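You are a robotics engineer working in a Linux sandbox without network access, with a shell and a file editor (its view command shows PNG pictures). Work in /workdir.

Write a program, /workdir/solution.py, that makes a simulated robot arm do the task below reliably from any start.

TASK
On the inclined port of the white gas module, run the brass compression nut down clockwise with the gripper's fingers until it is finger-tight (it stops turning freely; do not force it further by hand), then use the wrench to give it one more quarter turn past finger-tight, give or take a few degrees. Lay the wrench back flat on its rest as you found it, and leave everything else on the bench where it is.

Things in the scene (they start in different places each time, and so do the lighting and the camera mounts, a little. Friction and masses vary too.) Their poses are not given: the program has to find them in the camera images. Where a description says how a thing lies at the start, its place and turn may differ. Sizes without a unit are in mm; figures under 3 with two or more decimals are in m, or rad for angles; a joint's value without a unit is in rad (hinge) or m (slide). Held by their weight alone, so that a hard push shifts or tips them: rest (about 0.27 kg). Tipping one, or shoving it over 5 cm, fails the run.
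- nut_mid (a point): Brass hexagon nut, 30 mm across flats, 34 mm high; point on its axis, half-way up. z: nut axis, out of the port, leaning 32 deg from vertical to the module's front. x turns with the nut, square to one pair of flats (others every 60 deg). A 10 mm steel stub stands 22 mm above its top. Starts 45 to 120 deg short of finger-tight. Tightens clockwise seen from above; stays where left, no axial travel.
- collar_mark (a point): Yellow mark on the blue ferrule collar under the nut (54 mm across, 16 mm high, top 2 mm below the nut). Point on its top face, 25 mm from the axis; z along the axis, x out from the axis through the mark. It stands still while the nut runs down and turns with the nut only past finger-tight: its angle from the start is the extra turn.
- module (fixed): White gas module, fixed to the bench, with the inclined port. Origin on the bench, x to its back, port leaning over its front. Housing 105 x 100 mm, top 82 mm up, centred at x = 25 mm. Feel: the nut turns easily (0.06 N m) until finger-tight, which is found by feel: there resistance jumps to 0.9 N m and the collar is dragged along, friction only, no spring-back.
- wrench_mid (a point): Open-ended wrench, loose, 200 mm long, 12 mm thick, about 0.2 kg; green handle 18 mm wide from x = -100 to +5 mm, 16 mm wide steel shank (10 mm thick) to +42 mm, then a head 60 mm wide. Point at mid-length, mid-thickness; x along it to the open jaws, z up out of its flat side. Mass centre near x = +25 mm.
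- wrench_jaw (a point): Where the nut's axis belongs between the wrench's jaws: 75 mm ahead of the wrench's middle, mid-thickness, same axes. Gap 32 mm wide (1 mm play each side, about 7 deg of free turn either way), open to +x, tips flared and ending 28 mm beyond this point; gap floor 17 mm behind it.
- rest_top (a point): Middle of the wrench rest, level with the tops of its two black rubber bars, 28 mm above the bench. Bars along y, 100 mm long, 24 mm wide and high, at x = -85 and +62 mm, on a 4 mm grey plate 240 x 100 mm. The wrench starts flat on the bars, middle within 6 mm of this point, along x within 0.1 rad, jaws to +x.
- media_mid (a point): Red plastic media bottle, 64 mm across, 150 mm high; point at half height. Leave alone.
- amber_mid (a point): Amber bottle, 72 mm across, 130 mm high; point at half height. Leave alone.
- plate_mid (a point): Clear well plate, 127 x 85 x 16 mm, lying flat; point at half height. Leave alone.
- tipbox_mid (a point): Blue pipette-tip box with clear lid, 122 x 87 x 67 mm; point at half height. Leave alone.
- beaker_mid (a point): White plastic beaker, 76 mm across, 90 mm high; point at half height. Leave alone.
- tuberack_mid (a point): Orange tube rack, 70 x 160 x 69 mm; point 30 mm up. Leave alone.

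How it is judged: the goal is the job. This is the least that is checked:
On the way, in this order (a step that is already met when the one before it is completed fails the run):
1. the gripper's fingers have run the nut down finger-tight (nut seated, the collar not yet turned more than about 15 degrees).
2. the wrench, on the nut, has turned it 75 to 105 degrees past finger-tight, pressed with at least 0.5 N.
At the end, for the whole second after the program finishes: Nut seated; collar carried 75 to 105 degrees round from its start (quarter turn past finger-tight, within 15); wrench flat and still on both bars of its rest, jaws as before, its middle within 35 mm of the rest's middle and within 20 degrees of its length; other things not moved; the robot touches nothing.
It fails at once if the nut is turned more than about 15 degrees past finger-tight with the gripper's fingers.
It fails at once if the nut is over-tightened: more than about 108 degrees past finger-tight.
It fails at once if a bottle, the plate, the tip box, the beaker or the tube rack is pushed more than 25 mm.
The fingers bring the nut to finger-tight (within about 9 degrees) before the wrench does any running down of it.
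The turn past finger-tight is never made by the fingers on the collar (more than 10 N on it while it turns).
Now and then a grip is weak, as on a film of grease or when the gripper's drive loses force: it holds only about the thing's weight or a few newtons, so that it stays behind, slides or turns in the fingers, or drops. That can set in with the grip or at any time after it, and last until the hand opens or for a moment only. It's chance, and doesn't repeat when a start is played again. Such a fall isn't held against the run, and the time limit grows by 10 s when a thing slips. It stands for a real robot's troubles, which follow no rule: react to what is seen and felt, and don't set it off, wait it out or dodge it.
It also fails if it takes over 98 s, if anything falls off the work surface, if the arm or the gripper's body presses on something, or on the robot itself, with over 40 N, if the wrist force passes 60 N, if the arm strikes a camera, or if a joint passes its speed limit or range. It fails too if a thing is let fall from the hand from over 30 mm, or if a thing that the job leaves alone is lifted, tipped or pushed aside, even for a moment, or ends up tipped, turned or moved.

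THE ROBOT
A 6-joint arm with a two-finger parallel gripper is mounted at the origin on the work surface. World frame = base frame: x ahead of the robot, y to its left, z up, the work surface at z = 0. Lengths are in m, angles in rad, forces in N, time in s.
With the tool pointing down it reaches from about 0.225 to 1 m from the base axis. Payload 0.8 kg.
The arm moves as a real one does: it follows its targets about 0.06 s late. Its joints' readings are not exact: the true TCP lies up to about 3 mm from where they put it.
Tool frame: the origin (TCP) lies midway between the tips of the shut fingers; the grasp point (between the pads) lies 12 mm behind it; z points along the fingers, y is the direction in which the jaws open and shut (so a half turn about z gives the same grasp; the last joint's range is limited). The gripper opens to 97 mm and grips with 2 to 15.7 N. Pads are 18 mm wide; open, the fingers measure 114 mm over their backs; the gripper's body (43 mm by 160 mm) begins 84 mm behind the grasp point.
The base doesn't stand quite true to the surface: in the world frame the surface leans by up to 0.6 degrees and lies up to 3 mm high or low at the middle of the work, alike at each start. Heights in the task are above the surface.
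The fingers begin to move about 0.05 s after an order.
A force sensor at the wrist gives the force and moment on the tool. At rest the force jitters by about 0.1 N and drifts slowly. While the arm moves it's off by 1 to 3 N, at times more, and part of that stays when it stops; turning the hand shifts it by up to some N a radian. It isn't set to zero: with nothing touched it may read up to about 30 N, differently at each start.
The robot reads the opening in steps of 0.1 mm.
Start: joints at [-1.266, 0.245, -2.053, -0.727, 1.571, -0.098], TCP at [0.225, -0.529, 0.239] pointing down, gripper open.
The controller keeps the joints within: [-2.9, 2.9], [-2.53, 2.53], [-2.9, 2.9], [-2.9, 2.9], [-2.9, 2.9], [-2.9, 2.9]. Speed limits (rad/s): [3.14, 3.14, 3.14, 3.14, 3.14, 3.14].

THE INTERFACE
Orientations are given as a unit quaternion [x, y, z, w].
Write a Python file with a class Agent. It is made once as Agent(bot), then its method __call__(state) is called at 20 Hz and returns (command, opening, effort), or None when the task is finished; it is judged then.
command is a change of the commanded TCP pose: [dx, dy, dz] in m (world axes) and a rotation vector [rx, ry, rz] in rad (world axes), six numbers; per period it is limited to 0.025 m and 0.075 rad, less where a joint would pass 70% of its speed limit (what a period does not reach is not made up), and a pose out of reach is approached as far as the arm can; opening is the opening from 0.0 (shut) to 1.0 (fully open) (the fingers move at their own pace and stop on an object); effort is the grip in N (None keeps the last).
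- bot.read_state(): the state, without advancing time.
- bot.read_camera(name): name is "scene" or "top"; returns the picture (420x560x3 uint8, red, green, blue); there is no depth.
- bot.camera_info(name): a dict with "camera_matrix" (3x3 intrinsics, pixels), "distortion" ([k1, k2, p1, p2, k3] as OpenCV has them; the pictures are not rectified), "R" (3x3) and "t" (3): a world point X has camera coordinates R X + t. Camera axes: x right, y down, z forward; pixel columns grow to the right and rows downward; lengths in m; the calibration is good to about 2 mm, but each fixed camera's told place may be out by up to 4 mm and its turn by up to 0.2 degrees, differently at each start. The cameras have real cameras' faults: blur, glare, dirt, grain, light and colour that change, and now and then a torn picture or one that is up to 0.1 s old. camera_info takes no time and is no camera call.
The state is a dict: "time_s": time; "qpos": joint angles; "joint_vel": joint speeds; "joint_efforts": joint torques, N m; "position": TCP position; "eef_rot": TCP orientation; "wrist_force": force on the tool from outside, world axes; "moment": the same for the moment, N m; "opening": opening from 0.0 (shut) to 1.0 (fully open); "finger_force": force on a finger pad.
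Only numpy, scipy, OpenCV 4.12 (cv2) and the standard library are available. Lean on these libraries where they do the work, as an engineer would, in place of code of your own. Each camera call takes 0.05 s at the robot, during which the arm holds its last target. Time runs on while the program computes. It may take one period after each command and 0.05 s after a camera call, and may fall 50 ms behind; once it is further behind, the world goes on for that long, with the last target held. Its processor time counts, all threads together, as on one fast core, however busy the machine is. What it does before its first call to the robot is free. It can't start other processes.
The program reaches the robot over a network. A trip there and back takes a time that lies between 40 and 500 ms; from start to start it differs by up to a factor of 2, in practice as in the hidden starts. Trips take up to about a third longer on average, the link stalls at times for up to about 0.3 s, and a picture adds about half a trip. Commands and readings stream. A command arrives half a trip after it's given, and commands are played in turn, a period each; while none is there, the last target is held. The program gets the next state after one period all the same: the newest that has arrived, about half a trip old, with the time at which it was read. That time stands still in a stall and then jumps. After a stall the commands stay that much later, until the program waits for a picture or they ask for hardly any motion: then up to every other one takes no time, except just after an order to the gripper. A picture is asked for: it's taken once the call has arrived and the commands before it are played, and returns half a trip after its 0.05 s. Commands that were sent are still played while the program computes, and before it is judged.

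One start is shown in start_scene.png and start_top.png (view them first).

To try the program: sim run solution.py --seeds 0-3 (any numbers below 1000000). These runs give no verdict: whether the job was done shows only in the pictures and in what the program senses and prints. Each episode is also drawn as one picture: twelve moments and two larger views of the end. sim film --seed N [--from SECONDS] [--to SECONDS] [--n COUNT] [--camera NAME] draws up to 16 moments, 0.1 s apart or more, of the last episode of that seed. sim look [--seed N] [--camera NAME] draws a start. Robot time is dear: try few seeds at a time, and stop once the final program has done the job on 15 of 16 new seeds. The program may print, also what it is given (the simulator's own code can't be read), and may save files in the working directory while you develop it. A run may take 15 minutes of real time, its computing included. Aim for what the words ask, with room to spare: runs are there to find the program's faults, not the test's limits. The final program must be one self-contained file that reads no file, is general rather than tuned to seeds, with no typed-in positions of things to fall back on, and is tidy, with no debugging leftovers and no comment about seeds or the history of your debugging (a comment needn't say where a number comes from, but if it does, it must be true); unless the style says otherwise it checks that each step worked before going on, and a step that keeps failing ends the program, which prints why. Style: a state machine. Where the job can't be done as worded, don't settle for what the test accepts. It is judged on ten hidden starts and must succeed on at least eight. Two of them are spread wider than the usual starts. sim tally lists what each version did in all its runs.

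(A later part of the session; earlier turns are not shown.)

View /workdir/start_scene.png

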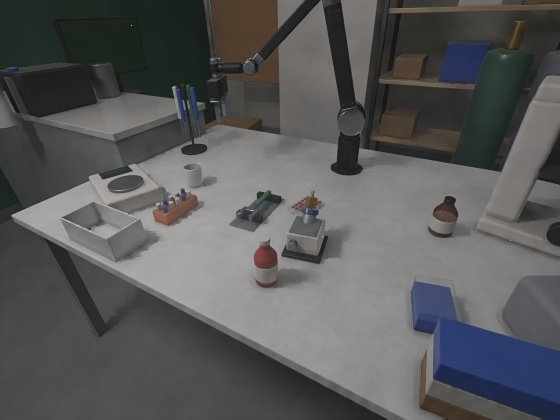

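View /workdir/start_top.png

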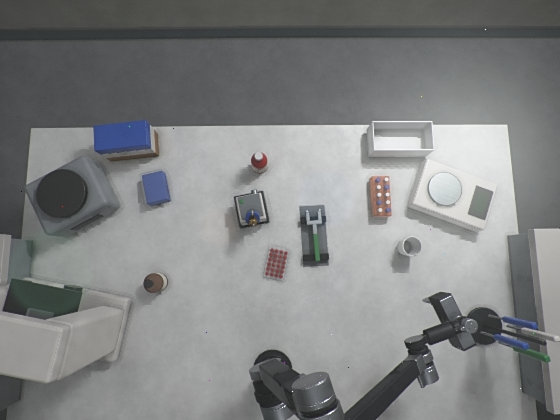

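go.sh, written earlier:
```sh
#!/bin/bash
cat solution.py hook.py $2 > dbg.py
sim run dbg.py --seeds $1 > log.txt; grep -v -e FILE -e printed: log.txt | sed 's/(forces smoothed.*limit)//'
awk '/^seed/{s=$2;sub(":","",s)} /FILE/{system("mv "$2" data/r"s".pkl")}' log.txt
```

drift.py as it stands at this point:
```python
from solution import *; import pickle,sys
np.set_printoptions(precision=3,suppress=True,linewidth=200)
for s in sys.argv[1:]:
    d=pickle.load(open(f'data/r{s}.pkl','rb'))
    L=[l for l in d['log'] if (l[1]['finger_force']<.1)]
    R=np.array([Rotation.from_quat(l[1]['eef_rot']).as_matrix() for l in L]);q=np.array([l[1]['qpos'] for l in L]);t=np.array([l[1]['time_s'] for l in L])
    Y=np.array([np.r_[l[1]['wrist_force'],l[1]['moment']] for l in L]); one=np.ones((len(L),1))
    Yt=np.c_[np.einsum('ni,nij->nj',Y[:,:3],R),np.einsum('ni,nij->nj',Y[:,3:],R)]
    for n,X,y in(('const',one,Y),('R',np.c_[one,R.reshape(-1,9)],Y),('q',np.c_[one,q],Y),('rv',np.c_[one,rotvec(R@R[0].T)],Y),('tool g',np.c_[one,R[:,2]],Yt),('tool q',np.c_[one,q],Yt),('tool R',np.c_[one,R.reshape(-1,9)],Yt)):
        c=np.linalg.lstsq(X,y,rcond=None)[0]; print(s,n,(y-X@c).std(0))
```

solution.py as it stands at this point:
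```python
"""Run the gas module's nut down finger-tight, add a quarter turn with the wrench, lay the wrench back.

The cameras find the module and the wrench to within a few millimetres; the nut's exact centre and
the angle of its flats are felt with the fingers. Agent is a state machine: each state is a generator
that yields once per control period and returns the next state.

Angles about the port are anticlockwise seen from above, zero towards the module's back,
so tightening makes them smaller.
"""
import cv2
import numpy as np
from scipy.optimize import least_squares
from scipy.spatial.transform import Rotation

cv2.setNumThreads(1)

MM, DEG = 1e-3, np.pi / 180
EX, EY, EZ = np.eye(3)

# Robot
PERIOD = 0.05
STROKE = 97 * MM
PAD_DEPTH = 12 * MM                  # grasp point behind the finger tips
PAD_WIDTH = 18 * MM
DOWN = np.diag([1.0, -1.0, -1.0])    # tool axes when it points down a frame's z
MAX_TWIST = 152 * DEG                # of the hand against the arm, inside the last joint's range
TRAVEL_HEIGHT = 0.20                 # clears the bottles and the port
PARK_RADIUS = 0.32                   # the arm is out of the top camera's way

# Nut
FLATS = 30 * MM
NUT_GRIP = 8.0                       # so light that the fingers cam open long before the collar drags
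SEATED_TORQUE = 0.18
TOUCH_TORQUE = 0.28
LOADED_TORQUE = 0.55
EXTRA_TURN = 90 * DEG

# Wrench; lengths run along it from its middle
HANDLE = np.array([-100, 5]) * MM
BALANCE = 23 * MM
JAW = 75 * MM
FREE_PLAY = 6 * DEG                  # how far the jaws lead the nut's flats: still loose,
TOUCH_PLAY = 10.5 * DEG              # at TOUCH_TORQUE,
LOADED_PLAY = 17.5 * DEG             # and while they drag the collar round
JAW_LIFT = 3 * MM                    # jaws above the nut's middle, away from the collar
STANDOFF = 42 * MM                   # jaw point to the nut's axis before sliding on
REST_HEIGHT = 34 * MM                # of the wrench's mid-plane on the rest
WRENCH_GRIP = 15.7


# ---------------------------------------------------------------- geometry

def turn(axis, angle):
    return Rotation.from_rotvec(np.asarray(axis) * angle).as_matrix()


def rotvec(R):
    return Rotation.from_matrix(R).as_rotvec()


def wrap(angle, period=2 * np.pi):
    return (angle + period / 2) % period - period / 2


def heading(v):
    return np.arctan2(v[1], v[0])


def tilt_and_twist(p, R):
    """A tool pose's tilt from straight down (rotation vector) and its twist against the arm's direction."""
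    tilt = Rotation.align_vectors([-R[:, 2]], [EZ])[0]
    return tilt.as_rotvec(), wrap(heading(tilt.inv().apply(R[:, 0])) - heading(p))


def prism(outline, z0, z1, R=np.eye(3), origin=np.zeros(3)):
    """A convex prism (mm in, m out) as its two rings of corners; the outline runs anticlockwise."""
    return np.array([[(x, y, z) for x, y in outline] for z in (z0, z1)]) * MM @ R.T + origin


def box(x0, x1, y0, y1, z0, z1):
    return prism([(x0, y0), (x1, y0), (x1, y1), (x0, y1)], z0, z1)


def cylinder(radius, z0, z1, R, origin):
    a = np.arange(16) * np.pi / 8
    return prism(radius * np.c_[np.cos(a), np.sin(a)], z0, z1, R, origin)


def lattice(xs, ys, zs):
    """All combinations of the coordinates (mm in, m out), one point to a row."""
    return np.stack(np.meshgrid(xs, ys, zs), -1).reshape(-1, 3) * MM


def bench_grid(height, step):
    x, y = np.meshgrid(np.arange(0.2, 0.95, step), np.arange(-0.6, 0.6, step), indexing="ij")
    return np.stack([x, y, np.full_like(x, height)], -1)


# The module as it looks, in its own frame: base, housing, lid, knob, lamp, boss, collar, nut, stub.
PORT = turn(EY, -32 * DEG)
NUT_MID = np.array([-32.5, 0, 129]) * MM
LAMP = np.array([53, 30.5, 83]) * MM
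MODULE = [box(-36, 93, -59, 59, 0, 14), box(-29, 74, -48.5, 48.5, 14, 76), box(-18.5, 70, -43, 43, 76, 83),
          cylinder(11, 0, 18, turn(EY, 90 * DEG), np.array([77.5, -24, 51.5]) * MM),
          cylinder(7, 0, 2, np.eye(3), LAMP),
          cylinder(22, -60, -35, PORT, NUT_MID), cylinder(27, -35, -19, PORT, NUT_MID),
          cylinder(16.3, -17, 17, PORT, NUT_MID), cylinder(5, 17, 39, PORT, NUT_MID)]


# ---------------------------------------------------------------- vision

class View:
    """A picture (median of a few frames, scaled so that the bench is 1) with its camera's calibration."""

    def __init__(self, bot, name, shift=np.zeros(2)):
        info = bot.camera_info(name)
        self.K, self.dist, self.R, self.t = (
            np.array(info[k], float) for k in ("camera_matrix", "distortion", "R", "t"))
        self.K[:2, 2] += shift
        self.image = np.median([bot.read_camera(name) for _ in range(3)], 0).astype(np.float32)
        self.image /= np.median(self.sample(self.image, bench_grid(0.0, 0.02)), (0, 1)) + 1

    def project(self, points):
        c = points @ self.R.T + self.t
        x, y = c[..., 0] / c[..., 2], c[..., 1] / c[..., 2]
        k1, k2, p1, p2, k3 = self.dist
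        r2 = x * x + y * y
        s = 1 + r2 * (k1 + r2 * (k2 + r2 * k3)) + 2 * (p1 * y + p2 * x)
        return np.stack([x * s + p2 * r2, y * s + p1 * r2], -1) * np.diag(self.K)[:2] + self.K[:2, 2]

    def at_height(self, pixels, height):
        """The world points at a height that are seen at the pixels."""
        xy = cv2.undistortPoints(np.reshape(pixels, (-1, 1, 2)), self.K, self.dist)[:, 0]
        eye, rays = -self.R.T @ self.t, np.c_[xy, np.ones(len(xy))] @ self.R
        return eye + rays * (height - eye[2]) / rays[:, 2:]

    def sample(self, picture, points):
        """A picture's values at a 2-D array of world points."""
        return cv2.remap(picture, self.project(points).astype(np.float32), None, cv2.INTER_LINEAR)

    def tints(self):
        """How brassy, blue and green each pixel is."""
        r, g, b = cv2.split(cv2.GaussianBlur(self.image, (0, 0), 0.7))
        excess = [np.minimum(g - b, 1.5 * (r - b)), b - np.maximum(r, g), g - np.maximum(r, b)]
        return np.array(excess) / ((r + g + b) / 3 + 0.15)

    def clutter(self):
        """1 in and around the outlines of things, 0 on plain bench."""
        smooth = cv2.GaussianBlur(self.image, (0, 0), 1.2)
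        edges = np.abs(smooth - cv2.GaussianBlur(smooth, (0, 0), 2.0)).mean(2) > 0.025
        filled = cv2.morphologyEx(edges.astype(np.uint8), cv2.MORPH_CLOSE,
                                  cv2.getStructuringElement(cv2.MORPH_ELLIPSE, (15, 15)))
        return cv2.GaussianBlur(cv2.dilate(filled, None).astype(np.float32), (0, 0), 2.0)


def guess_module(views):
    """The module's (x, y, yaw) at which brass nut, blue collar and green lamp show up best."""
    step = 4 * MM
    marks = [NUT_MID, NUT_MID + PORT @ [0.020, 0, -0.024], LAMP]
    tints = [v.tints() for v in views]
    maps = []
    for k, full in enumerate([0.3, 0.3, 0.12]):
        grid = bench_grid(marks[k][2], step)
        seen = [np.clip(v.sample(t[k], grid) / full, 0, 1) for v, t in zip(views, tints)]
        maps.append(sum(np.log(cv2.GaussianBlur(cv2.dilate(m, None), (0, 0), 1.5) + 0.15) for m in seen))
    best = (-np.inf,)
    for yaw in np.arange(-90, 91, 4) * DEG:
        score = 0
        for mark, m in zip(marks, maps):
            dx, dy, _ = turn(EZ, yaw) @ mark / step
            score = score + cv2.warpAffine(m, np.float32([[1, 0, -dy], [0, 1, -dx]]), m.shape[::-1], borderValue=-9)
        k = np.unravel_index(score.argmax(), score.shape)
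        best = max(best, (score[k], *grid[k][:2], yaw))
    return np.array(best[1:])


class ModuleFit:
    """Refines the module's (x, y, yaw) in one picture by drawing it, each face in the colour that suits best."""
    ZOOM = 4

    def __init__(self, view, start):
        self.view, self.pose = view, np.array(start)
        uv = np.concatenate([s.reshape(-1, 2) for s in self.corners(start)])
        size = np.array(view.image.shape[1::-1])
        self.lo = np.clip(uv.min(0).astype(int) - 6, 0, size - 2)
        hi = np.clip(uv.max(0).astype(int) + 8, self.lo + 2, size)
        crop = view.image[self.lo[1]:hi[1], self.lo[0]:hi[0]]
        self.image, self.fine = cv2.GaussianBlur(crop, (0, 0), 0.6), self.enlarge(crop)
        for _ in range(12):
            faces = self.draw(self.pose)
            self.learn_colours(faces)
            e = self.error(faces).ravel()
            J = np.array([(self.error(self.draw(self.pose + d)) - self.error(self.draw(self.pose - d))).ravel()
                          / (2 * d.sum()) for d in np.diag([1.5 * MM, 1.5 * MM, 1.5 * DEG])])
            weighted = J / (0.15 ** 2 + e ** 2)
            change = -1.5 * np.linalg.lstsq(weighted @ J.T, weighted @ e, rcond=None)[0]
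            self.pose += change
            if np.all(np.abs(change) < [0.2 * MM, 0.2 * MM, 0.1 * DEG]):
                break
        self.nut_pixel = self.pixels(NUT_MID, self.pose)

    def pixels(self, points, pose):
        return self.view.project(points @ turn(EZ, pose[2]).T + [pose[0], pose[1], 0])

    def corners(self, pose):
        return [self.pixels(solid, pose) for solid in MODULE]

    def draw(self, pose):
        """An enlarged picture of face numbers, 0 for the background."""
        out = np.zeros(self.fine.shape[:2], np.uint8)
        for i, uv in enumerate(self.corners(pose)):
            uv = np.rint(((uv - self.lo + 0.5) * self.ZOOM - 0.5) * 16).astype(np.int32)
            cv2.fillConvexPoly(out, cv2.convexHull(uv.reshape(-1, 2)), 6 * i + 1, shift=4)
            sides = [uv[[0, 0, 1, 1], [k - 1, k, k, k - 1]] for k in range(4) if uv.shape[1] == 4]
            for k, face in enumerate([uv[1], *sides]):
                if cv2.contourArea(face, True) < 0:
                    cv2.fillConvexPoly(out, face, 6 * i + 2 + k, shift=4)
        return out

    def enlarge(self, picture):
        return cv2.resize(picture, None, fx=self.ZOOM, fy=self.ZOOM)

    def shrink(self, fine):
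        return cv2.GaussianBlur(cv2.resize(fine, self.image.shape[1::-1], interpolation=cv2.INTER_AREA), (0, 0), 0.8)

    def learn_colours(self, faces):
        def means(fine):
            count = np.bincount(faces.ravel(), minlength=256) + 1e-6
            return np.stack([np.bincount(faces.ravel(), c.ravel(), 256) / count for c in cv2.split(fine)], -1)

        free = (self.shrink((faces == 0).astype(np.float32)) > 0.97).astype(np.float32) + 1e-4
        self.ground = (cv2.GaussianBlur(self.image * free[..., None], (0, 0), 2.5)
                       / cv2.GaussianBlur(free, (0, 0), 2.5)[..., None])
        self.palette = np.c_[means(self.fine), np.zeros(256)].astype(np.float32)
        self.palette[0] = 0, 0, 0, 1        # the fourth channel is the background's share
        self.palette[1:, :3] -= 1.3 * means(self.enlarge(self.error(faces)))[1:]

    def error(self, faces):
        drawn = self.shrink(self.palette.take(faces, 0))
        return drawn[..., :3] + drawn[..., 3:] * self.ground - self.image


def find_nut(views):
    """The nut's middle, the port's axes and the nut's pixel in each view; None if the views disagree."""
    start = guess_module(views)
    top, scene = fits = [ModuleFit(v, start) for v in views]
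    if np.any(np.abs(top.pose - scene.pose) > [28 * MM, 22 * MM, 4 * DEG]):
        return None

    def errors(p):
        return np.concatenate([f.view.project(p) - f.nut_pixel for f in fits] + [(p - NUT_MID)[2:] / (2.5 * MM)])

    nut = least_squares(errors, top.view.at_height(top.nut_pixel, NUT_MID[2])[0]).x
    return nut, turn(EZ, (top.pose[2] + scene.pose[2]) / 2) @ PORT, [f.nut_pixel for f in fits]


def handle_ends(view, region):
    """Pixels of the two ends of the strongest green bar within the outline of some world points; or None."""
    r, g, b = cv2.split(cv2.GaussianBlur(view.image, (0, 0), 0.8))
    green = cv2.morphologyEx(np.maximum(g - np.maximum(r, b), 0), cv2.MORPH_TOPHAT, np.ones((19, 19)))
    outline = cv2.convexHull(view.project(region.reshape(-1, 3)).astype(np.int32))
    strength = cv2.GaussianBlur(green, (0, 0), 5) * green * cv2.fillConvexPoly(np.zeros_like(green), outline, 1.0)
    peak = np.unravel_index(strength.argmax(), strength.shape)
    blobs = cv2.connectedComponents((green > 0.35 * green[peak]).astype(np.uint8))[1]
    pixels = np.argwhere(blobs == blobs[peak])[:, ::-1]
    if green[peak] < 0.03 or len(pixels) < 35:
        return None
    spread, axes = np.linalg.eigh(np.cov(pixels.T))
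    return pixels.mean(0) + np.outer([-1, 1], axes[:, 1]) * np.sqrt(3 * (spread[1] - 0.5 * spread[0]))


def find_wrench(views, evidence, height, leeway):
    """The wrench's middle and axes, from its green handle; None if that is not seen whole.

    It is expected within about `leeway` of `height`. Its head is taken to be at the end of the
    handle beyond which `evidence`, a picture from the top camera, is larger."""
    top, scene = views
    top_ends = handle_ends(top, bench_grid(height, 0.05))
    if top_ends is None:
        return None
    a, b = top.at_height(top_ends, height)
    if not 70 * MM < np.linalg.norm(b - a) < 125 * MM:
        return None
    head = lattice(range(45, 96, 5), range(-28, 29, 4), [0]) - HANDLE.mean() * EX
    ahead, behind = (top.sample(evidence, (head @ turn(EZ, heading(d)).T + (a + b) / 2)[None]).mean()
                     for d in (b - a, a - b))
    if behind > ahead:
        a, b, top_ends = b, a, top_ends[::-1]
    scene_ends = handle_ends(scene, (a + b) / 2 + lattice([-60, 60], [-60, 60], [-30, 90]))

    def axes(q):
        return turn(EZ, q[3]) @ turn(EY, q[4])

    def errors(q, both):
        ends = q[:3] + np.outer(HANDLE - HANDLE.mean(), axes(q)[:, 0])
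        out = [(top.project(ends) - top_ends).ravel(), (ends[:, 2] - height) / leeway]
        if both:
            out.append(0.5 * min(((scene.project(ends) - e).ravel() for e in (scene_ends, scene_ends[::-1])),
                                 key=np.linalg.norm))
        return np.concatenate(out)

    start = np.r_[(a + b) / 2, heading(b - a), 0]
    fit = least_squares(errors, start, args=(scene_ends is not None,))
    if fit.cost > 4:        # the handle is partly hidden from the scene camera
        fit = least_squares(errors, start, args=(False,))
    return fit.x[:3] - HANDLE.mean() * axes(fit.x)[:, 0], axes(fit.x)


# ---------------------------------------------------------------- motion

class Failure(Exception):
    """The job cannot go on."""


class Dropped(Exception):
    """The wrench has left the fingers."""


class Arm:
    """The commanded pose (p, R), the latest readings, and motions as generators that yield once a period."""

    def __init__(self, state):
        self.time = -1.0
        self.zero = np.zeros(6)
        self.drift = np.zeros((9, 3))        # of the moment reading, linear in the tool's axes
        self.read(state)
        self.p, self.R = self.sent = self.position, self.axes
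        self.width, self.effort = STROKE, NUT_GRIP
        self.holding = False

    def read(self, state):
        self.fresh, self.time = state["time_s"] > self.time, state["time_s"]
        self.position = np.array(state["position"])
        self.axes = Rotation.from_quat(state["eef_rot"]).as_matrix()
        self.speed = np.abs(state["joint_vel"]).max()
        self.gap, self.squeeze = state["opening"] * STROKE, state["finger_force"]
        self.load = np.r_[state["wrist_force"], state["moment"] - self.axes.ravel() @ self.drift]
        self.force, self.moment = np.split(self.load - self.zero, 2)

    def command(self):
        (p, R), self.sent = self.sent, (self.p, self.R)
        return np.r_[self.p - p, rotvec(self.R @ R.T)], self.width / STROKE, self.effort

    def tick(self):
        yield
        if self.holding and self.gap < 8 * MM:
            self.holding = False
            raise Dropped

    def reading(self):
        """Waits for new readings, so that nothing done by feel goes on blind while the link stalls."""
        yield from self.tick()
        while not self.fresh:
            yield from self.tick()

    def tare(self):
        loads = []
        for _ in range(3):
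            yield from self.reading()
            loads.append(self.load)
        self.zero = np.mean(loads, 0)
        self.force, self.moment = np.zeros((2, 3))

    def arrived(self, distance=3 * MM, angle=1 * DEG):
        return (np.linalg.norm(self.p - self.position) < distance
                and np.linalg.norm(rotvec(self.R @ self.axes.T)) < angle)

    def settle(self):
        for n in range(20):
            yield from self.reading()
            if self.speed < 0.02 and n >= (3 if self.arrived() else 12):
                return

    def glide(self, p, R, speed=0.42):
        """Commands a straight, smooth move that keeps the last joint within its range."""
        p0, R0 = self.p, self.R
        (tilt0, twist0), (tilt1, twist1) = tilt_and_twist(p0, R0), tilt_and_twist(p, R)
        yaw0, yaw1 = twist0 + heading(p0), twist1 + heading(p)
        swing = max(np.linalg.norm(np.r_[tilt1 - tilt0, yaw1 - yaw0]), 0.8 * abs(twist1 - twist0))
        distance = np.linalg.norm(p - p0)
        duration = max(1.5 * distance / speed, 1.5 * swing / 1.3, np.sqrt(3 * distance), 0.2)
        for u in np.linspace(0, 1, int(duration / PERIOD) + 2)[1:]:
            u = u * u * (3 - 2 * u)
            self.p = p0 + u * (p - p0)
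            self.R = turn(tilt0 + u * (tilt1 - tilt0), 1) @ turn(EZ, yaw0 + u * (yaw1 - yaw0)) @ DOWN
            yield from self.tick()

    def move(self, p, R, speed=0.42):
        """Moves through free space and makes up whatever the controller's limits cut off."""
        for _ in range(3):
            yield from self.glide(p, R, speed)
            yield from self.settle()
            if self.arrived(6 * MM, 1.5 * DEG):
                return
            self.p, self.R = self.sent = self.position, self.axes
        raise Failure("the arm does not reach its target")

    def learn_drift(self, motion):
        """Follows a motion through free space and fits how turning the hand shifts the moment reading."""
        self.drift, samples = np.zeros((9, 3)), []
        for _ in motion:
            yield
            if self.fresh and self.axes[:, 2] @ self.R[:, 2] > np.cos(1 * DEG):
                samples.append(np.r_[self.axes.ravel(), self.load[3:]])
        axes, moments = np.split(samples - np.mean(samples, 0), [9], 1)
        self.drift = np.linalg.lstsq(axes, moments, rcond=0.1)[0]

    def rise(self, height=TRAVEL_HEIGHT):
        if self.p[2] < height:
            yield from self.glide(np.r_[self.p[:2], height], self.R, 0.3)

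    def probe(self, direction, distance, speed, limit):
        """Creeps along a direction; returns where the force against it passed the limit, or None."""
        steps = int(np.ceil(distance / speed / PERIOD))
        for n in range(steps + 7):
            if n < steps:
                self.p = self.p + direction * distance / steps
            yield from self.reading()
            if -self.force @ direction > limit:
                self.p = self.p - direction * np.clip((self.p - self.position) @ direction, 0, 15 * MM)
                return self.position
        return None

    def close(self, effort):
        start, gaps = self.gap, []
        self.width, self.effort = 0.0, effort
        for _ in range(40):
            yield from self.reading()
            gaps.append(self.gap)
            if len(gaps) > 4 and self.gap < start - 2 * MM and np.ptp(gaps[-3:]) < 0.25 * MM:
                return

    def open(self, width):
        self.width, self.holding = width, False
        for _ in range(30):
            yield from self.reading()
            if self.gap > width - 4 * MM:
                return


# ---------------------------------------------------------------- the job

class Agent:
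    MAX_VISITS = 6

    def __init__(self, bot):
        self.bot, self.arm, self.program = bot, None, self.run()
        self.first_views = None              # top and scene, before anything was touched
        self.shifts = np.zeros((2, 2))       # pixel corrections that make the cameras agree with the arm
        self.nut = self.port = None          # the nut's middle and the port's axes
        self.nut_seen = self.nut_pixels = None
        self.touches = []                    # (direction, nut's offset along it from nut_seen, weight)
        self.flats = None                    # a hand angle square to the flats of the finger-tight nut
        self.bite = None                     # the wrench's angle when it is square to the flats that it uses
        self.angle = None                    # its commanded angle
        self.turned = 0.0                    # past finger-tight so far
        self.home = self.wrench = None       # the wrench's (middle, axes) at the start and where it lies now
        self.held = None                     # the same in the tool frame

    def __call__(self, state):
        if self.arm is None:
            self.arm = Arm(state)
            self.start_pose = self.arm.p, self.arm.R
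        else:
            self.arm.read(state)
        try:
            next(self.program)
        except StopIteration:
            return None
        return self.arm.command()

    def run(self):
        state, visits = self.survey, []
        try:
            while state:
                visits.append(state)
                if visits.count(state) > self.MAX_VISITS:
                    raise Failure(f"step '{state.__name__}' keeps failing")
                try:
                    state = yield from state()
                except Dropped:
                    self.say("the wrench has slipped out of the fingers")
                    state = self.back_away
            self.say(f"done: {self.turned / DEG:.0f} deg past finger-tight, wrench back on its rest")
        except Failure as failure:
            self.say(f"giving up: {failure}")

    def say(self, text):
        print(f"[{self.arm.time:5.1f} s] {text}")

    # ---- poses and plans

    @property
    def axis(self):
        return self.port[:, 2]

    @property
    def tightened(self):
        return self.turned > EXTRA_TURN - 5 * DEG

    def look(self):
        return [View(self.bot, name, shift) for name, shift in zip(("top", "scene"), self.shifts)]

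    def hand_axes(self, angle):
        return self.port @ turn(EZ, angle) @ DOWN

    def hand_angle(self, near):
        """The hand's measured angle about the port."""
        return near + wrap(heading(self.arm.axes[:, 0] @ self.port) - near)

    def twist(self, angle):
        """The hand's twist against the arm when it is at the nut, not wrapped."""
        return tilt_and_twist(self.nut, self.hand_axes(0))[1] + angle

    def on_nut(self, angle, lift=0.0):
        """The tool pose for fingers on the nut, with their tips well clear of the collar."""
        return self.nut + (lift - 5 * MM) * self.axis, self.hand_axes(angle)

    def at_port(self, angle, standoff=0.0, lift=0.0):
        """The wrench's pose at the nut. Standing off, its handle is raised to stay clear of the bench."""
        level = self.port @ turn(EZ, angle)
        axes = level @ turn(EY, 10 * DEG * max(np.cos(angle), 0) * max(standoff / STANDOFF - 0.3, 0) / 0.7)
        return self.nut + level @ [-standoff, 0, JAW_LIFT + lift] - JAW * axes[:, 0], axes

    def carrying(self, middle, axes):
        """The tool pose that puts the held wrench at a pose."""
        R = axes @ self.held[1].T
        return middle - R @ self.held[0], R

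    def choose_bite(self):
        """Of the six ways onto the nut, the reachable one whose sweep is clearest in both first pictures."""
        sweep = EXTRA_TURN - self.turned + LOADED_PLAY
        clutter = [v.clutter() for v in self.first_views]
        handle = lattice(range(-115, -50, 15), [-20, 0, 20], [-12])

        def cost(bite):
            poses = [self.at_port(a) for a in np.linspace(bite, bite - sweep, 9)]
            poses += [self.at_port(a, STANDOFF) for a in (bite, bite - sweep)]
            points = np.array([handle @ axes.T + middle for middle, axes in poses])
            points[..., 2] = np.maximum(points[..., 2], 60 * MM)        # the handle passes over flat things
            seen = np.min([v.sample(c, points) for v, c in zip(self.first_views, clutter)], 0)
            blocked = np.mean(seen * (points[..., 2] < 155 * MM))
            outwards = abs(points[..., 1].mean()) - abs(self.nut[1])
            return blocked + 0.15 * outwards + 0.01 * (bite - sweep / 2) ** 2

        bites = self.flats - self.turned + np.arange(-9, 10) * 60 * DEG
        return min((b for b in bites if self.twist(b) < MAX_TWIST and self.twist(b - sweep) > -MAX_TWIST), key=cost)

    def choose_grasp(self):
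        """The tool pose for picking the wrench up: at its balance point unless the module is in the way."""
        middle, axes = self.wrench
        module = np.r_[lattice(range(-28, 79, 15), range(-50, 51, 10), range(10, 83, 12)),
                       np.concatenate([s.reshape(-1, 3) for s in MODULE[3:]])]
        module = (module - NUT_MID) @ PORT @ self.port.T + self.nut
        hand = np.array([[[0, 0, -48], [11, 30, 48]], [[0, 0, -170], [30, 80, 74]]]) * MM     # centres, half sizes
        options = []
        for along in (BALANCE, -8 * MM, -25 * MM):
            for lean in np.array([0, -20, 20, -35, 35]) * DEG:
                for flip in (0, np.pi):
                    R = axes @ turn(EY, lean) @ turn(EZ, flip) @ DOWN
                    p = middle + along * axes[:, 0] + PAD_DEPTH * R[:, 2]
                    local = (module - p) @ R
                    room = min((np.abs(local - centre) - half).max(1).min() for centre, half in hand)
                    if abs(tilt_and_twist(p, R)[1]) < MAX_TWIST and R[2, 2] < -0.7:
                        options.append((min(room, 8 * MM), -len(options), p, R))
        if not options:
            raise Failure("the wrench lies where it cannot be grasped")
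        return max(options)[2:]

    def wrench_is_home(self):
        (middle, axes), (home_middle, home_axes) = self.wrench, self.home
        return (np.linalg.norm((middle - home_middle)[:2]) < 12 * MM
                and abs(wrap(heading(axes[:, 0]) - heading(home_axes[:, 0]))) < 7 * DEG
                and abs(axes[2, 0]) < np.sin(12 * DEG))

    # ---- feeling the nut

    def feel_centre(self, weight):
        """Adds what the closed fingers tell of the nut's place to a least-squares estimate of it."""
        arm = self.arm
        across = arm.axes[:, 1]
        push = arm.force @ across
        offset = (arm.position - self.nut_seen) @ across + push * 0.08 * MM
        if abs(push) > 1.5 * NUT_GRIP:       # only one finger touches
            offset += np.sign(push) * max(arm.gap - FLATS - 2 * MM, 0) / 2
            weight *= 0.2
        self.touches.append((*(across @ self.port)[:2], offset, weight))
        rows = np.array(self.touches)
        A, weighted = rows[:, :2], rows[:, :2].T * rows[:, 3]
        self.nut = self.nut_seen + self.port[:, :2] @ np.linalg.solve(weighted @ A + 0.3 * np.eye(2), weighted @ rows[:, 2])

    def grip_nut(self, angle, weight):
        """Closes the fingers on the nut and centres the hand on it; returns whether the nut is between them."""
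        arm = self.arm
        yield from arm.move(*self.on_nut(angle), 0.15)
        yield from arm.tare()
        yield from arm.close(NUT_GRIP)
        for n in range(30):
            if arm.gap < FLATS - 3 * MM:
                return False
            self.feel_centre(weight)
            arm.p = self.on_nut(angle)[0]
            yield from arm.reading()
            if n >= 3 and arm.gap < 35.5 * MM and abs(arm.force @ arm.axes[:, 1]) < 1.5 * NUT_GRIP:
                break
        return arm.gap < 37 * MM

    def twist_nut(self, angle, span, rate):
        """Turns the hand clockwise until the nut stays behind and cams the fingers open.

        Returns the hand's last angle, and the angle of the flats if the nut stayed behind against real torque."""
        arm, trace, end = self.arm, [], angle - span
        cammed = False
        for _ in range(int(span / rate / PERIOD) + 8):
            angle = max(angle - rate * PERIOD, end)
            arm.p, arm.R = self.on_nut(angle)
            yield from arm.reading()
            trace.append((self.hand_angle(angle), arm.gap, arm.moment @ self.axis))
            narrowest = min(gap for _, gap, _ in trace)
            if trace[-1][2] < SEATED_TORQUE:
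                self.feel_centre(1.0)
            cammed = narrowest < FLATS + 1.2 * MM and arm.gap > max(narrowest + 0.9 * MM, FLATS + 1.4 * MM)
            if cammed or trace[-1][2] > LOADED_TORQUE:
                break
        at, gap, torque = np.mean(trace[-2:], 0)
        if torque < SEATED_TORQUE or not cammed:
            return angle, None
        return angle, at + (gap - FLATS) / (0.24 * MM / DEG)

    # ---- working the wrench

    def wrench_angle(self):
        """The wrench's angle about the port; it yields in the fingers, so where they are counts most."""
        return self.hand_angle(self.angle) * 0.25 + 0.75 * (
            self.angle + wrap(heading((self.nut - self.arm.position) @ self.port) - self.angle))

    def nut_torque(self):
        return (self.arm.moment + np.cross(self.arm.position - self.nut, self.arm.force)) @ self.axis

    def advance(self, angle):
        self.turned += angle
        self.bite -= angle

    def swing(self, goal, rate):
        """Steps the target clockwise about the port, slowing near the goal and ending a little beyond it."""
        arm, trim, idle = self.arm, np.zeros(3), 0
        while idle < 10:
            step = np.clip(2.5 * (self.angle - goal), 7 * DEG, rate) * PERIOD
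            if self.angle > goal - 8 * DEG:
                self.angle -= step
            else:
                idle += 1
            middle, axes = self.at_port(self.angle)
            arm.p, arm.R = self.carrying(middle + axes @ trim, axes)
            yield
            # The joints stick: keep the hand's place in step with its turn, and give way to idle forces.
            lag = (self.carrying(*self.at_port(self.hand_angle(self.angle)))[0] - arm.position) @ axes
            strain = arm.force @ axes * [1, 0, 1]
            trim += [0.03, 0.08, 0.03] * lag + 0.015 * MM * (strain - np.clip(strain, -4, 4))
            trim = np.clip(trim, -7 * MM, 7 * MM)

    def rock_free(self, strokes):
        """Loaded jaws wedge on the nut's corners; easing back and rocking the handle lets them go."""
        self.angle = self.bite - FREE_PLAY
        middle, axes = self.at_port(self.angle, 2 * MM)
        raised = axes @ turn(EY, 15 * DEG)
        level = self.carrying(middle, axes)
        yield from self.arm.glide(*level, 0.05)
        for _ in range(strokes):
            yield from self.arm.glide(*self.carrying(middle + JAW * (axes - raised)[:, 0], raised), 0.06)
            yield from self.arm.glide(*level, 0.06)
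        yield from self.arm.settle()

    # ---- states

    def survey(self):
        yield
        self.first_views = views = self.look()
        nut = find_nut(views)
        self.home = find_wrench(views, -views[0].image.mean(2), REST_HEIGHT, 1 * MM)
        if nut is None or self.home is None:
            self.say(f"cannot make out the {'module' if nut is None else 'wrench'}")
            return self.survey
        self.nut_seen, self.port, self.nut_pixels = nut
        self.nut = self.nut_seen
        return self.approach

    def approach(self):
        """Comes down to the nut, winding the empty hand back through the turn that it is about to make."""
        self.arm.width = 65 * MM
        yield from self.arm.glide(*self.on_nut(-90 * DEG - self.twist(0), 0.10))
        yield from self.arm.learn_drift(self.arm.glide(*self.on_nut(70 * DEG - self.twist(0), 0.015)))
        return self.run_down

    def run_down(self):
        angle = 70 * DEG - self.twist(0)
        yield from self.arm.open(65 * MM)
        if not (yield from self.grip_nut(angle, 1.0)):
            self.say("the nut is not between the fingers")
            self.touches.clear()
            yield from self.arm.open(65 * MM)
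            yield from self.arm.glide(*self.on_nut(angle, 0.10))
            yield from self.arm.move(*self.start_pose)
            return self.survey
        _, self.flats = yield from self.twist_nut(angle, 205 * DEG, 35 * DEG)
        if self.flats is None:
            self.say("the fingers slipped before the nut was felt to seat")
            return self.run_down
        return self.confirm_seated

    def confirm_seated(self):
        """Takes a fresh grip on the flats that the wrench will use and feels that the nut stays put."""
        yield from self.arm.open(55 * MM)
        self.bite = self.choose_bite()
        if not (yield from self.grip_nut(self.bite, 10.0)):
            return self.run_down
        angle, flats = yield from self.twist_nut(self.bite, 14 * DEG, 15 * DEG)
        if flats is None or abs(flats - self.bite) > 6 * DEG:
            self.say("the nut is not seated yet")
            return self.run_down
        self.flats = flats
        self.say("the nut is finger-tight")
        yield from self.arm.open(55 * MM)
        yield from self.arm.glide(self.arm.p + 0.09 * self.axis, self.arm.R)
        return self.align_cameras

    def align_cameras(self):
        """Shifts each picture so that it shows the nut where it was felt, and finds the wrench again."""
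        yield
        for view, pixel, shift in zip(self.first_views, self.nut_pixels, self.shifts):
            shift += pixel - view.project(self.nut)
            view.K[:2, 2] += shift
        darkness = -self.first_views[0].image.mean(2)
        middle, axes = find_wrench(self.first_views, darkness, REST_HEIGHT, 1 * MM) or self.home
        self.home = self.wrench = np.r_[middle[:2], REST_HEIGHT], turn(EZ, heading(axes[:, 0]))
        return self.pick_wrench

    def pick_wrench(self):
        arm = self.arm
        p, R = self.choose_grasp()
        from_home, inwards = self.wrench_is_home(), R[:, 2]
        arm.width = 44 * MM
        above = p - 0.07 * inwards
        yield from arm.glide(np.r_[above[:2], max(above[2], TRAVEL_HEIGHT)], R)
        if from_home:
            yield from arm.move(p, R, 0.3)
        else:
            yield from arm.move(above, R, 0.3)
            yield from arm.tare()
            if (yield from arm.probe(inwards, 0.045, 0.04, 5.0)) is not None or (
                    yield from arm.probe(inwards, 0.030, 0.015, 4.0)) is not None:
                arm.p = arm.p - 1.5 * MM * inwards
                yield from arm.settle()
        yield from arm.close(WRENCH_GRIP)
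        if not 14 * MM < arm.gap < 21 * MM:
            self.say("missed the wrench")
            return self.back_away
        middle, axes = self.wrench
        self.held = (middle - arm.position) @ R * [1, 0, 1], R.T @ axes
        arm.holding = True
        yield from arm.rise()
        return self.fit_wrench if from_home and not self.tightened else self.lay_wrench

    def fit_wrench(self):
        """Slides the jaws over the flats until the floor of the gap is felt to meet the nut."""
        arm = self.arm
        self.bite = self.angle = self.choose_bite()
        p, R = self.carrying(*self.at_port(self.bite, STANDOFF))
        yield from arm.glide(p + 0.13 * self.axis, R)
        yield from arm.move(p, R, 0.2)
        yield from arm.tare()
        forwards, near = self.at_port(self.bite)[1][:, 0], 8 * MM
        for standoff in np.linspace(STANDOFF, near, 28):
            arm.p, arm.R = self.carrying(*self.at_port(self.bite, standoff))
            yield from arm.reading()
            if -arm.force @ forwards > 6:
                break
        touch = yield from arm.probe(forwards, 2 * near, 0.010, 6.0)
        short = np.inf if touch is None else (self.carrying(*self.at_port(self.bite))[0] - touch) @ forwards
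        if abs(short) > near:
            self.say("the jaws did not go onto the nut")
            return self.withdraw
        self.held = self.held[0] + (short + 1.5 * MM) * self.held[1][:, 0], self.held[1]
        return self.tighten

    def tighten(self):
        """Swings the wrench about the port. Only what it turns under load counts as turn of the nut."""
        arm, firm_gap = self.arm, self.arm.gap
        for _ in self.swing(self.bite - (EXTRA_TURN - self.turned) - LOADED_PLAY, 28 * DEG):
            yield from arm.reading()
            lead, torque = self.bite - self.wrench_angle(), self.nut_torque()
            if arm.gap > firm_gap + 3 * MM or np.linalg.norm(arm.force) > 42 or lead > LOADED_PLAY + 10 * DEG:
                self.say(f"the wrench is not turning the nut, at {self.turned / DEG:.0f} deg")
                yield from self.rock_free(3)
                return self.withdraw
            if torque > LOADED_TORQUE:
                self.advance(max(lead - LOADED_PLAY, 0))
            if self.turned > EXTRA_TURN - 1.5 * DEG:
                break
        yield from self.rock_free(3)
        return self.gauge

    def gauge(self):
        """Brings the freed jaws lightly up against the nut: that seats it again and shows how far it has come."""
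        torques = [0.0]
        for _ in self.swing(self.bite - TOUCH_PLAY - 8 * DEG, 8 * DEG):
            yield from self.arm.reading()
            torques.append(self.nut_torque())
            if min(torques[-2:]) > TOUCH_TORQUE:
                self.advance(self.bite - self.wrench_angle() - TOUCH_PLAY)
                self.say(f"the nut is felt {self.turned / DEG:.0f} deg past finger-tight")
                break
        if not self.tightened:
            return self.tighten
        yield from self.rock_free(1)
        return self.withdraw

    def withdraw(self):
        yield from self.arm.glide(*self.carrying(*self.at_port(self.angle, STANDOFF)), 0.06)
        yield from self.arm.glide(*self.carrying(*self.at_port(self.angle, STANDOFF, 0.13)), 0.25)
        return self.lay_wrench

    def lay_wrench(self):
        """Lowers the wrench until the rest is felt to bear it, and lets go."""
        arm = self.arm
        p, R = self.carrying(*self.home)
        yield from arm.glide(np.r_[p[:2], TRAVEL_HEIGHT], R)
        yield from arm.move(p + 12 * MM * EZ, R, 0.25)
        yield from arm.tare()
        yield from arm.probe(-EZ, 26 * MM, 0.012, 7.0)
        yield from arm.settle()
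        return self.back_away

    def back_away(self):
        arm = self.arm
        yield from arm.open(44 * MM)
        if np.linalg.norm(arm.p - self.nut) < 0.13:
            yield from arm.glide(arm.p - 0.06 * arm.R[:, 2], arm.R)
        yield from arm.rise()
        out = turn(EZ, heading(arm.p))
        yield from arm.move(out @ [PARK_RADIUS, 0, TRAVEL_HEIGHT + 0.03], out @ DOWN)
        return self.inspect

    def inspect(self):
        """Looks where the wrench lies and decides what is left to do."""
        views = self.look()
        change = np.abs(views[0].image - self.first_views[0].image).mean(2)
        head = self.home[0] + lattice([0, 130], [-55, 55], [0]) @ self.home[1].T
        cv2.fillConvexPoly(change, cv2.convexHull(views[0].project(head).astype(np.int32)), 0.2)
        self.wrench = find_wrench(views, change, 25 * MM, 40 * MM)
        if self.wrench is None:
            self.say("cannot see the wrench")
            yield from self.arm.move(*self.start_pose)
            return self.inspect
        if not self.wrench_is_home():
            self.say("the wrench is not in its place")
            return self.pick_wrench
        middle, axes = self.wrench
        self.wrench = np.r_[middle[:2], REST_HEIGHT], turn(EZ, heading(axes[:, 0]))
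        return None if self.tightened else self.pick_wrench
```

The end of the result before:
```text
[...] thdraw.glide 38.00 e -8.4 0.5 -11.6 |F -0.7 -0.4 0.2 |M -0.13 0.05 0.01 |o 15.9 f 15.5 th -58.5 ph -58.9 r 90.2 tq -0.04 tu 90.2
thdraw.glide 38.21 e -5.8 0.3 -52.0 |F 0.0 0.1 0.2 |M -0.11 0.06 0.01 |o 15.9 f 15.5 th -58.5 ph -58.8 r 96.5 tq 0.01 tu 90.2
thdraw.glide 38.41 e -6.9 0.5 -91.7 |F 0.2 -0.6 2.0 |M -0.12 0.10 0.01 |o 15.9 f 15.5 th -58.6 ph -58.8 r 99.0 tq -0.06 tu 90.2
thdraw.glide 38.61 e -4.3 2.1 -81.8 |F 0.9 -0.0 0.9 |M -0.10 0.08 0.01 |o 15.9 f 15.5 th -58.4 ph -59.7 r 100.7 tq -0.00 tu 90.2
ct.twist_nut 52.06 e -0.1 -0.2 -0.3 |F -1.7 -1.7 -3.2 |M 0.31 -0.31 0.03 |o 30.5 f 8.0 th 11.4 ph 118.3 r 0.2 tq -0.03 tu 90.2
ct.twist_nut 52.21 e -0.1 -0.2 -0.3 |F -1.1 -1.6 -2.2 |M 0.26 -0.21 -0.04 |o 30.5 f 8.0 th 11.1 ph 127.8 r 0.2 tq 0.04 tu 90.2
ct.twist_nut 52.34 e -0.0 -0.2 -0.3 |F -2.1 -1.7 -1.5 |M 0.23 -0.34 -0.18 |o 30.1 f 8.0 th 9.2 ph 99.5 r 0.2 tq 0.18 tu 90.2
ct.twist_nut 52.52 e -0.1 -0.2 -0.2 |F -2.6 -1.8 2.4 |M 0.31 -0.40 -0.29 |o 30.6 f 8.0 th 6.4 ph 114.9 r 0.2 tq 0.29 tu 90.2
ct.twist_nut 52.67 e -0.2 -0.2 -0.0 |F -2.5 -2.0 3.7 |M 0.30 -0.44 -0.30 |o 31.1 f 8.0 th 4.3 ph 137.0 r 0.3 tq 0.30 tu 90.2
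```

```bash
cd /workdir; python3 - <<'E'
s=open('solution.py').read()
s=s.replace("rock_free(3)","rock_free(2)")
a=s.index("            if -arm.force @ forwards > 6:");b=s.index("        if abs(short) > near:")
s=s[:a]+'''            if -arm.force @ forwards > 12:
                break
        seat = self.carrying(*self.at_port(self.bite))[0]
        for push in (6.0, 13.0):             # the harder push squares up a nut that has come a little loose
            touch = yield from arm.probe(forwards, (seat - arm.p) @ forwards + near, 0.010, push)
            short = -np.inf if touch is None else (seat - touch) @ forwards
            if short < 5 * MM:
                break
'''+s[b:]
open('solution.py','w').write(s)
E
./go.sh 7-11; ./go.sh 0-1
cat > grip.py <<'E'
import pickle,sys,numpy as np,itertools
for s in sys.argv[1:]:
    L=pickle.load(open(f'data/r{s}.pkl','rb'))['log']; o=[]
    for k,g in itertools.groupby(L,lambda l:l[0].split('.')[0]):
        g=list(g); f=[l[1]['finger_force'] for l in g]; w=[l[1]['opening']*97 for l in g]
        o.append(f"{k[:5]}@{g[0][1]['time_s']:.1f}"+(f"(f{min(f):.0f} o{max(w):.1f})" if k in('fit_wrench','tighten','gauge','withdraw','lay_wrench') else ''))
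    print(s,*o)
E
python3 grip.py 0 1 7 8 9 10 11
```

```text
seed 7: ran (48.43 s, 0.17 s of it while the program computed)
  peaks : {'wrist_N': 19.07, 'joint_speed': 0.5}
    [ 14.8 s] the nut is finger-tight
    [ 33.6 s] the nut is felt 91 deg past finger-tight
    [ 46.0 s] done: 91 deg past finger-tight, wrench back on its rest
seed 8: ran (52.13 s)
  peaks : {'wrist_N': 20.63, 'joint_speed': 0.63}
    [ 17.4 s] the nut is finger-tight
    [ 37.9 s] the nut is felt 91 deg past finger-tight
    [ 49.5 s] done: 91 deg past finger-tight, wrench back on its rest
seed 9: ran (47.81 s, 0.12 s of it while the program computed)
  peaks : {'wrist_N': 21.59, 'joint_speed': 0.69}
    [ 13.4 s] the nut is finger-tight
    [ 33.4 s] the nut is felt 89 deg past finger-tight
    [ 45.1 s] done: 89 deg past finger-tight, wrench back on its rest
seed 10: ran (49.21 s, 0.07 s of it while the program computed)
  peaks : {'wrist_N': 19.24, 'joint_speed': 0.59}
    [ 14.6 s] the nut is finger-tight
    [ 35.6 s] the nut is felt 90 deg past finger-tight
    [ 47.0 s] done: 90 deg past finger-tight, wrench back on its rest
seed 11: ran (49.08 s)
  peaks : {'wrist_N': 21.17, 'joint_speed': 0.42}
    [ 15.8 s] the nut is finger-tight
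    [ 35.0 s] the nut is felt 89 deg past finger-tight
    [ 46.5 s] done: 89 deg past finger-tight, wrench back on its rest
seed 7 drawn, picture: /workdir/pics/film_25_7.png
seed 8 drawn, picture: /workdir/pics/film_25_8.png
seed 9 drawn, picture: /workdir/pics/film_25_9.png
seed 10 drawn, picture: /workdir/pics/film_25_10.png
seed 11 drawn, picture: /workdir/pics/film_25_11.png
5 run
seed 0: ran (47.36 s, 0.12 s of it while the program computed)
  peaks : {'wrist_N': 22.56, 'joint_speed': 0.53}
    [ 15.9 s] the nut is finger-tight
    [ 33.8 s] the nut is felt 89 deg past finger-tight
    [ 44.7 s] done: 89 deg past finger-tight, wrench back on its rest
seed 1: ran (47.8 s)
  peaks : {'wrist_N': 17.87, 'joint_speed': 0.71}
    [ 14.5 s] the nut is finger-tight
    [ 34.6 s] the nut is felt 91 deg past finger-tight
    [ 45.4 s] done: 91 deg past finger-tight, wrench back on its rest
seed 0 drawn, picture: /workdir/pics/film_27_0.png
seed 1 drawn, picture: /workdir/pics/film_27_1.png
2 run
0 surve@0.0 appro@0.0 run_d@7.3 confi@12.4 align@16.9 pick_@16.9 fit_w@20.4(f16 o15.9) tight@25.2(f15 o17.1) gauge@33.0(f15 o16.3) withd@35.5(f16 o16.1) lay_w@37.3(f16 o15.9) back_@41.8 @44.7
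1 surve@0.0 appro@0.0 run_d@5.7 confi@9.9 align@15.4 pick_@15.5 fit_w@20.2(f16 o15.9) tight@26.4(f15 o16.8) gauge@33.5(f16 o16.1) withd@35.9(f16 o16.1) lay_w@37.8(f16 o15.9) back_@42.7 @45.4
7 surve@0.0 appro@0.0 run_d@6.0 confi@11.0 align@15.7 pick_@15.7 fit_w@19.8(f16 o15.9) tight@25.3(f15 o17.2) gauge@32.4(f15 o16.5) withd@35.3(f15 o16.3) lay_w@37.2(f15 o16.1) back_@42.7 @46.0
8 surve@0.0 appro@0.0 run_d@7.4 confi@12.5 align@18.4 pick_@18.4 fit_w@23.6(f16 o15.9) tight@30.1(f15 o17.5) gauge@36.8(f16 o16.1) withd@39.6(f16 o15.9) lay_w@41.5(f16 o15.9) back_@46.3 @49.5
9 surve@0.0 appro@0.0 run_d@6.1 confi@9.6 align@14.3 pick_@14.3 fit_w@19.1(f16 o15.9) tight@25.6(f15 o17.6) gauge@32.6(f15 o16.5) withd@35.1(f15 o16.1) lay_w@37.0(f16 o15.9) back_@42.0 @45.1
10 surve@0.0 appro@0.0 run_d@7.2 confi@10.8 align@15.4 pick_@15.5 fit_w@19.8(f16 o15.9) tight@27.4(f15 o17.0) gauge@34.7(f16 o16.2) withd@37.4(f16 o15.9) lay_w@39.2(f16 o15.9) back_@44.0 @47.0
11 surve@0.0 appro@0.0 run_d@7.5 confi@11.9 align@16.7 pick_@16.8 fit_w@21.4(f16 o15.9) tight@27.1(f15 o17.4) gauge@34.0(f16 o16.2) withd@36.7(f15 o16.1) lay_w@38.6(f15 o15.9) back_@43.8 @46.5
```

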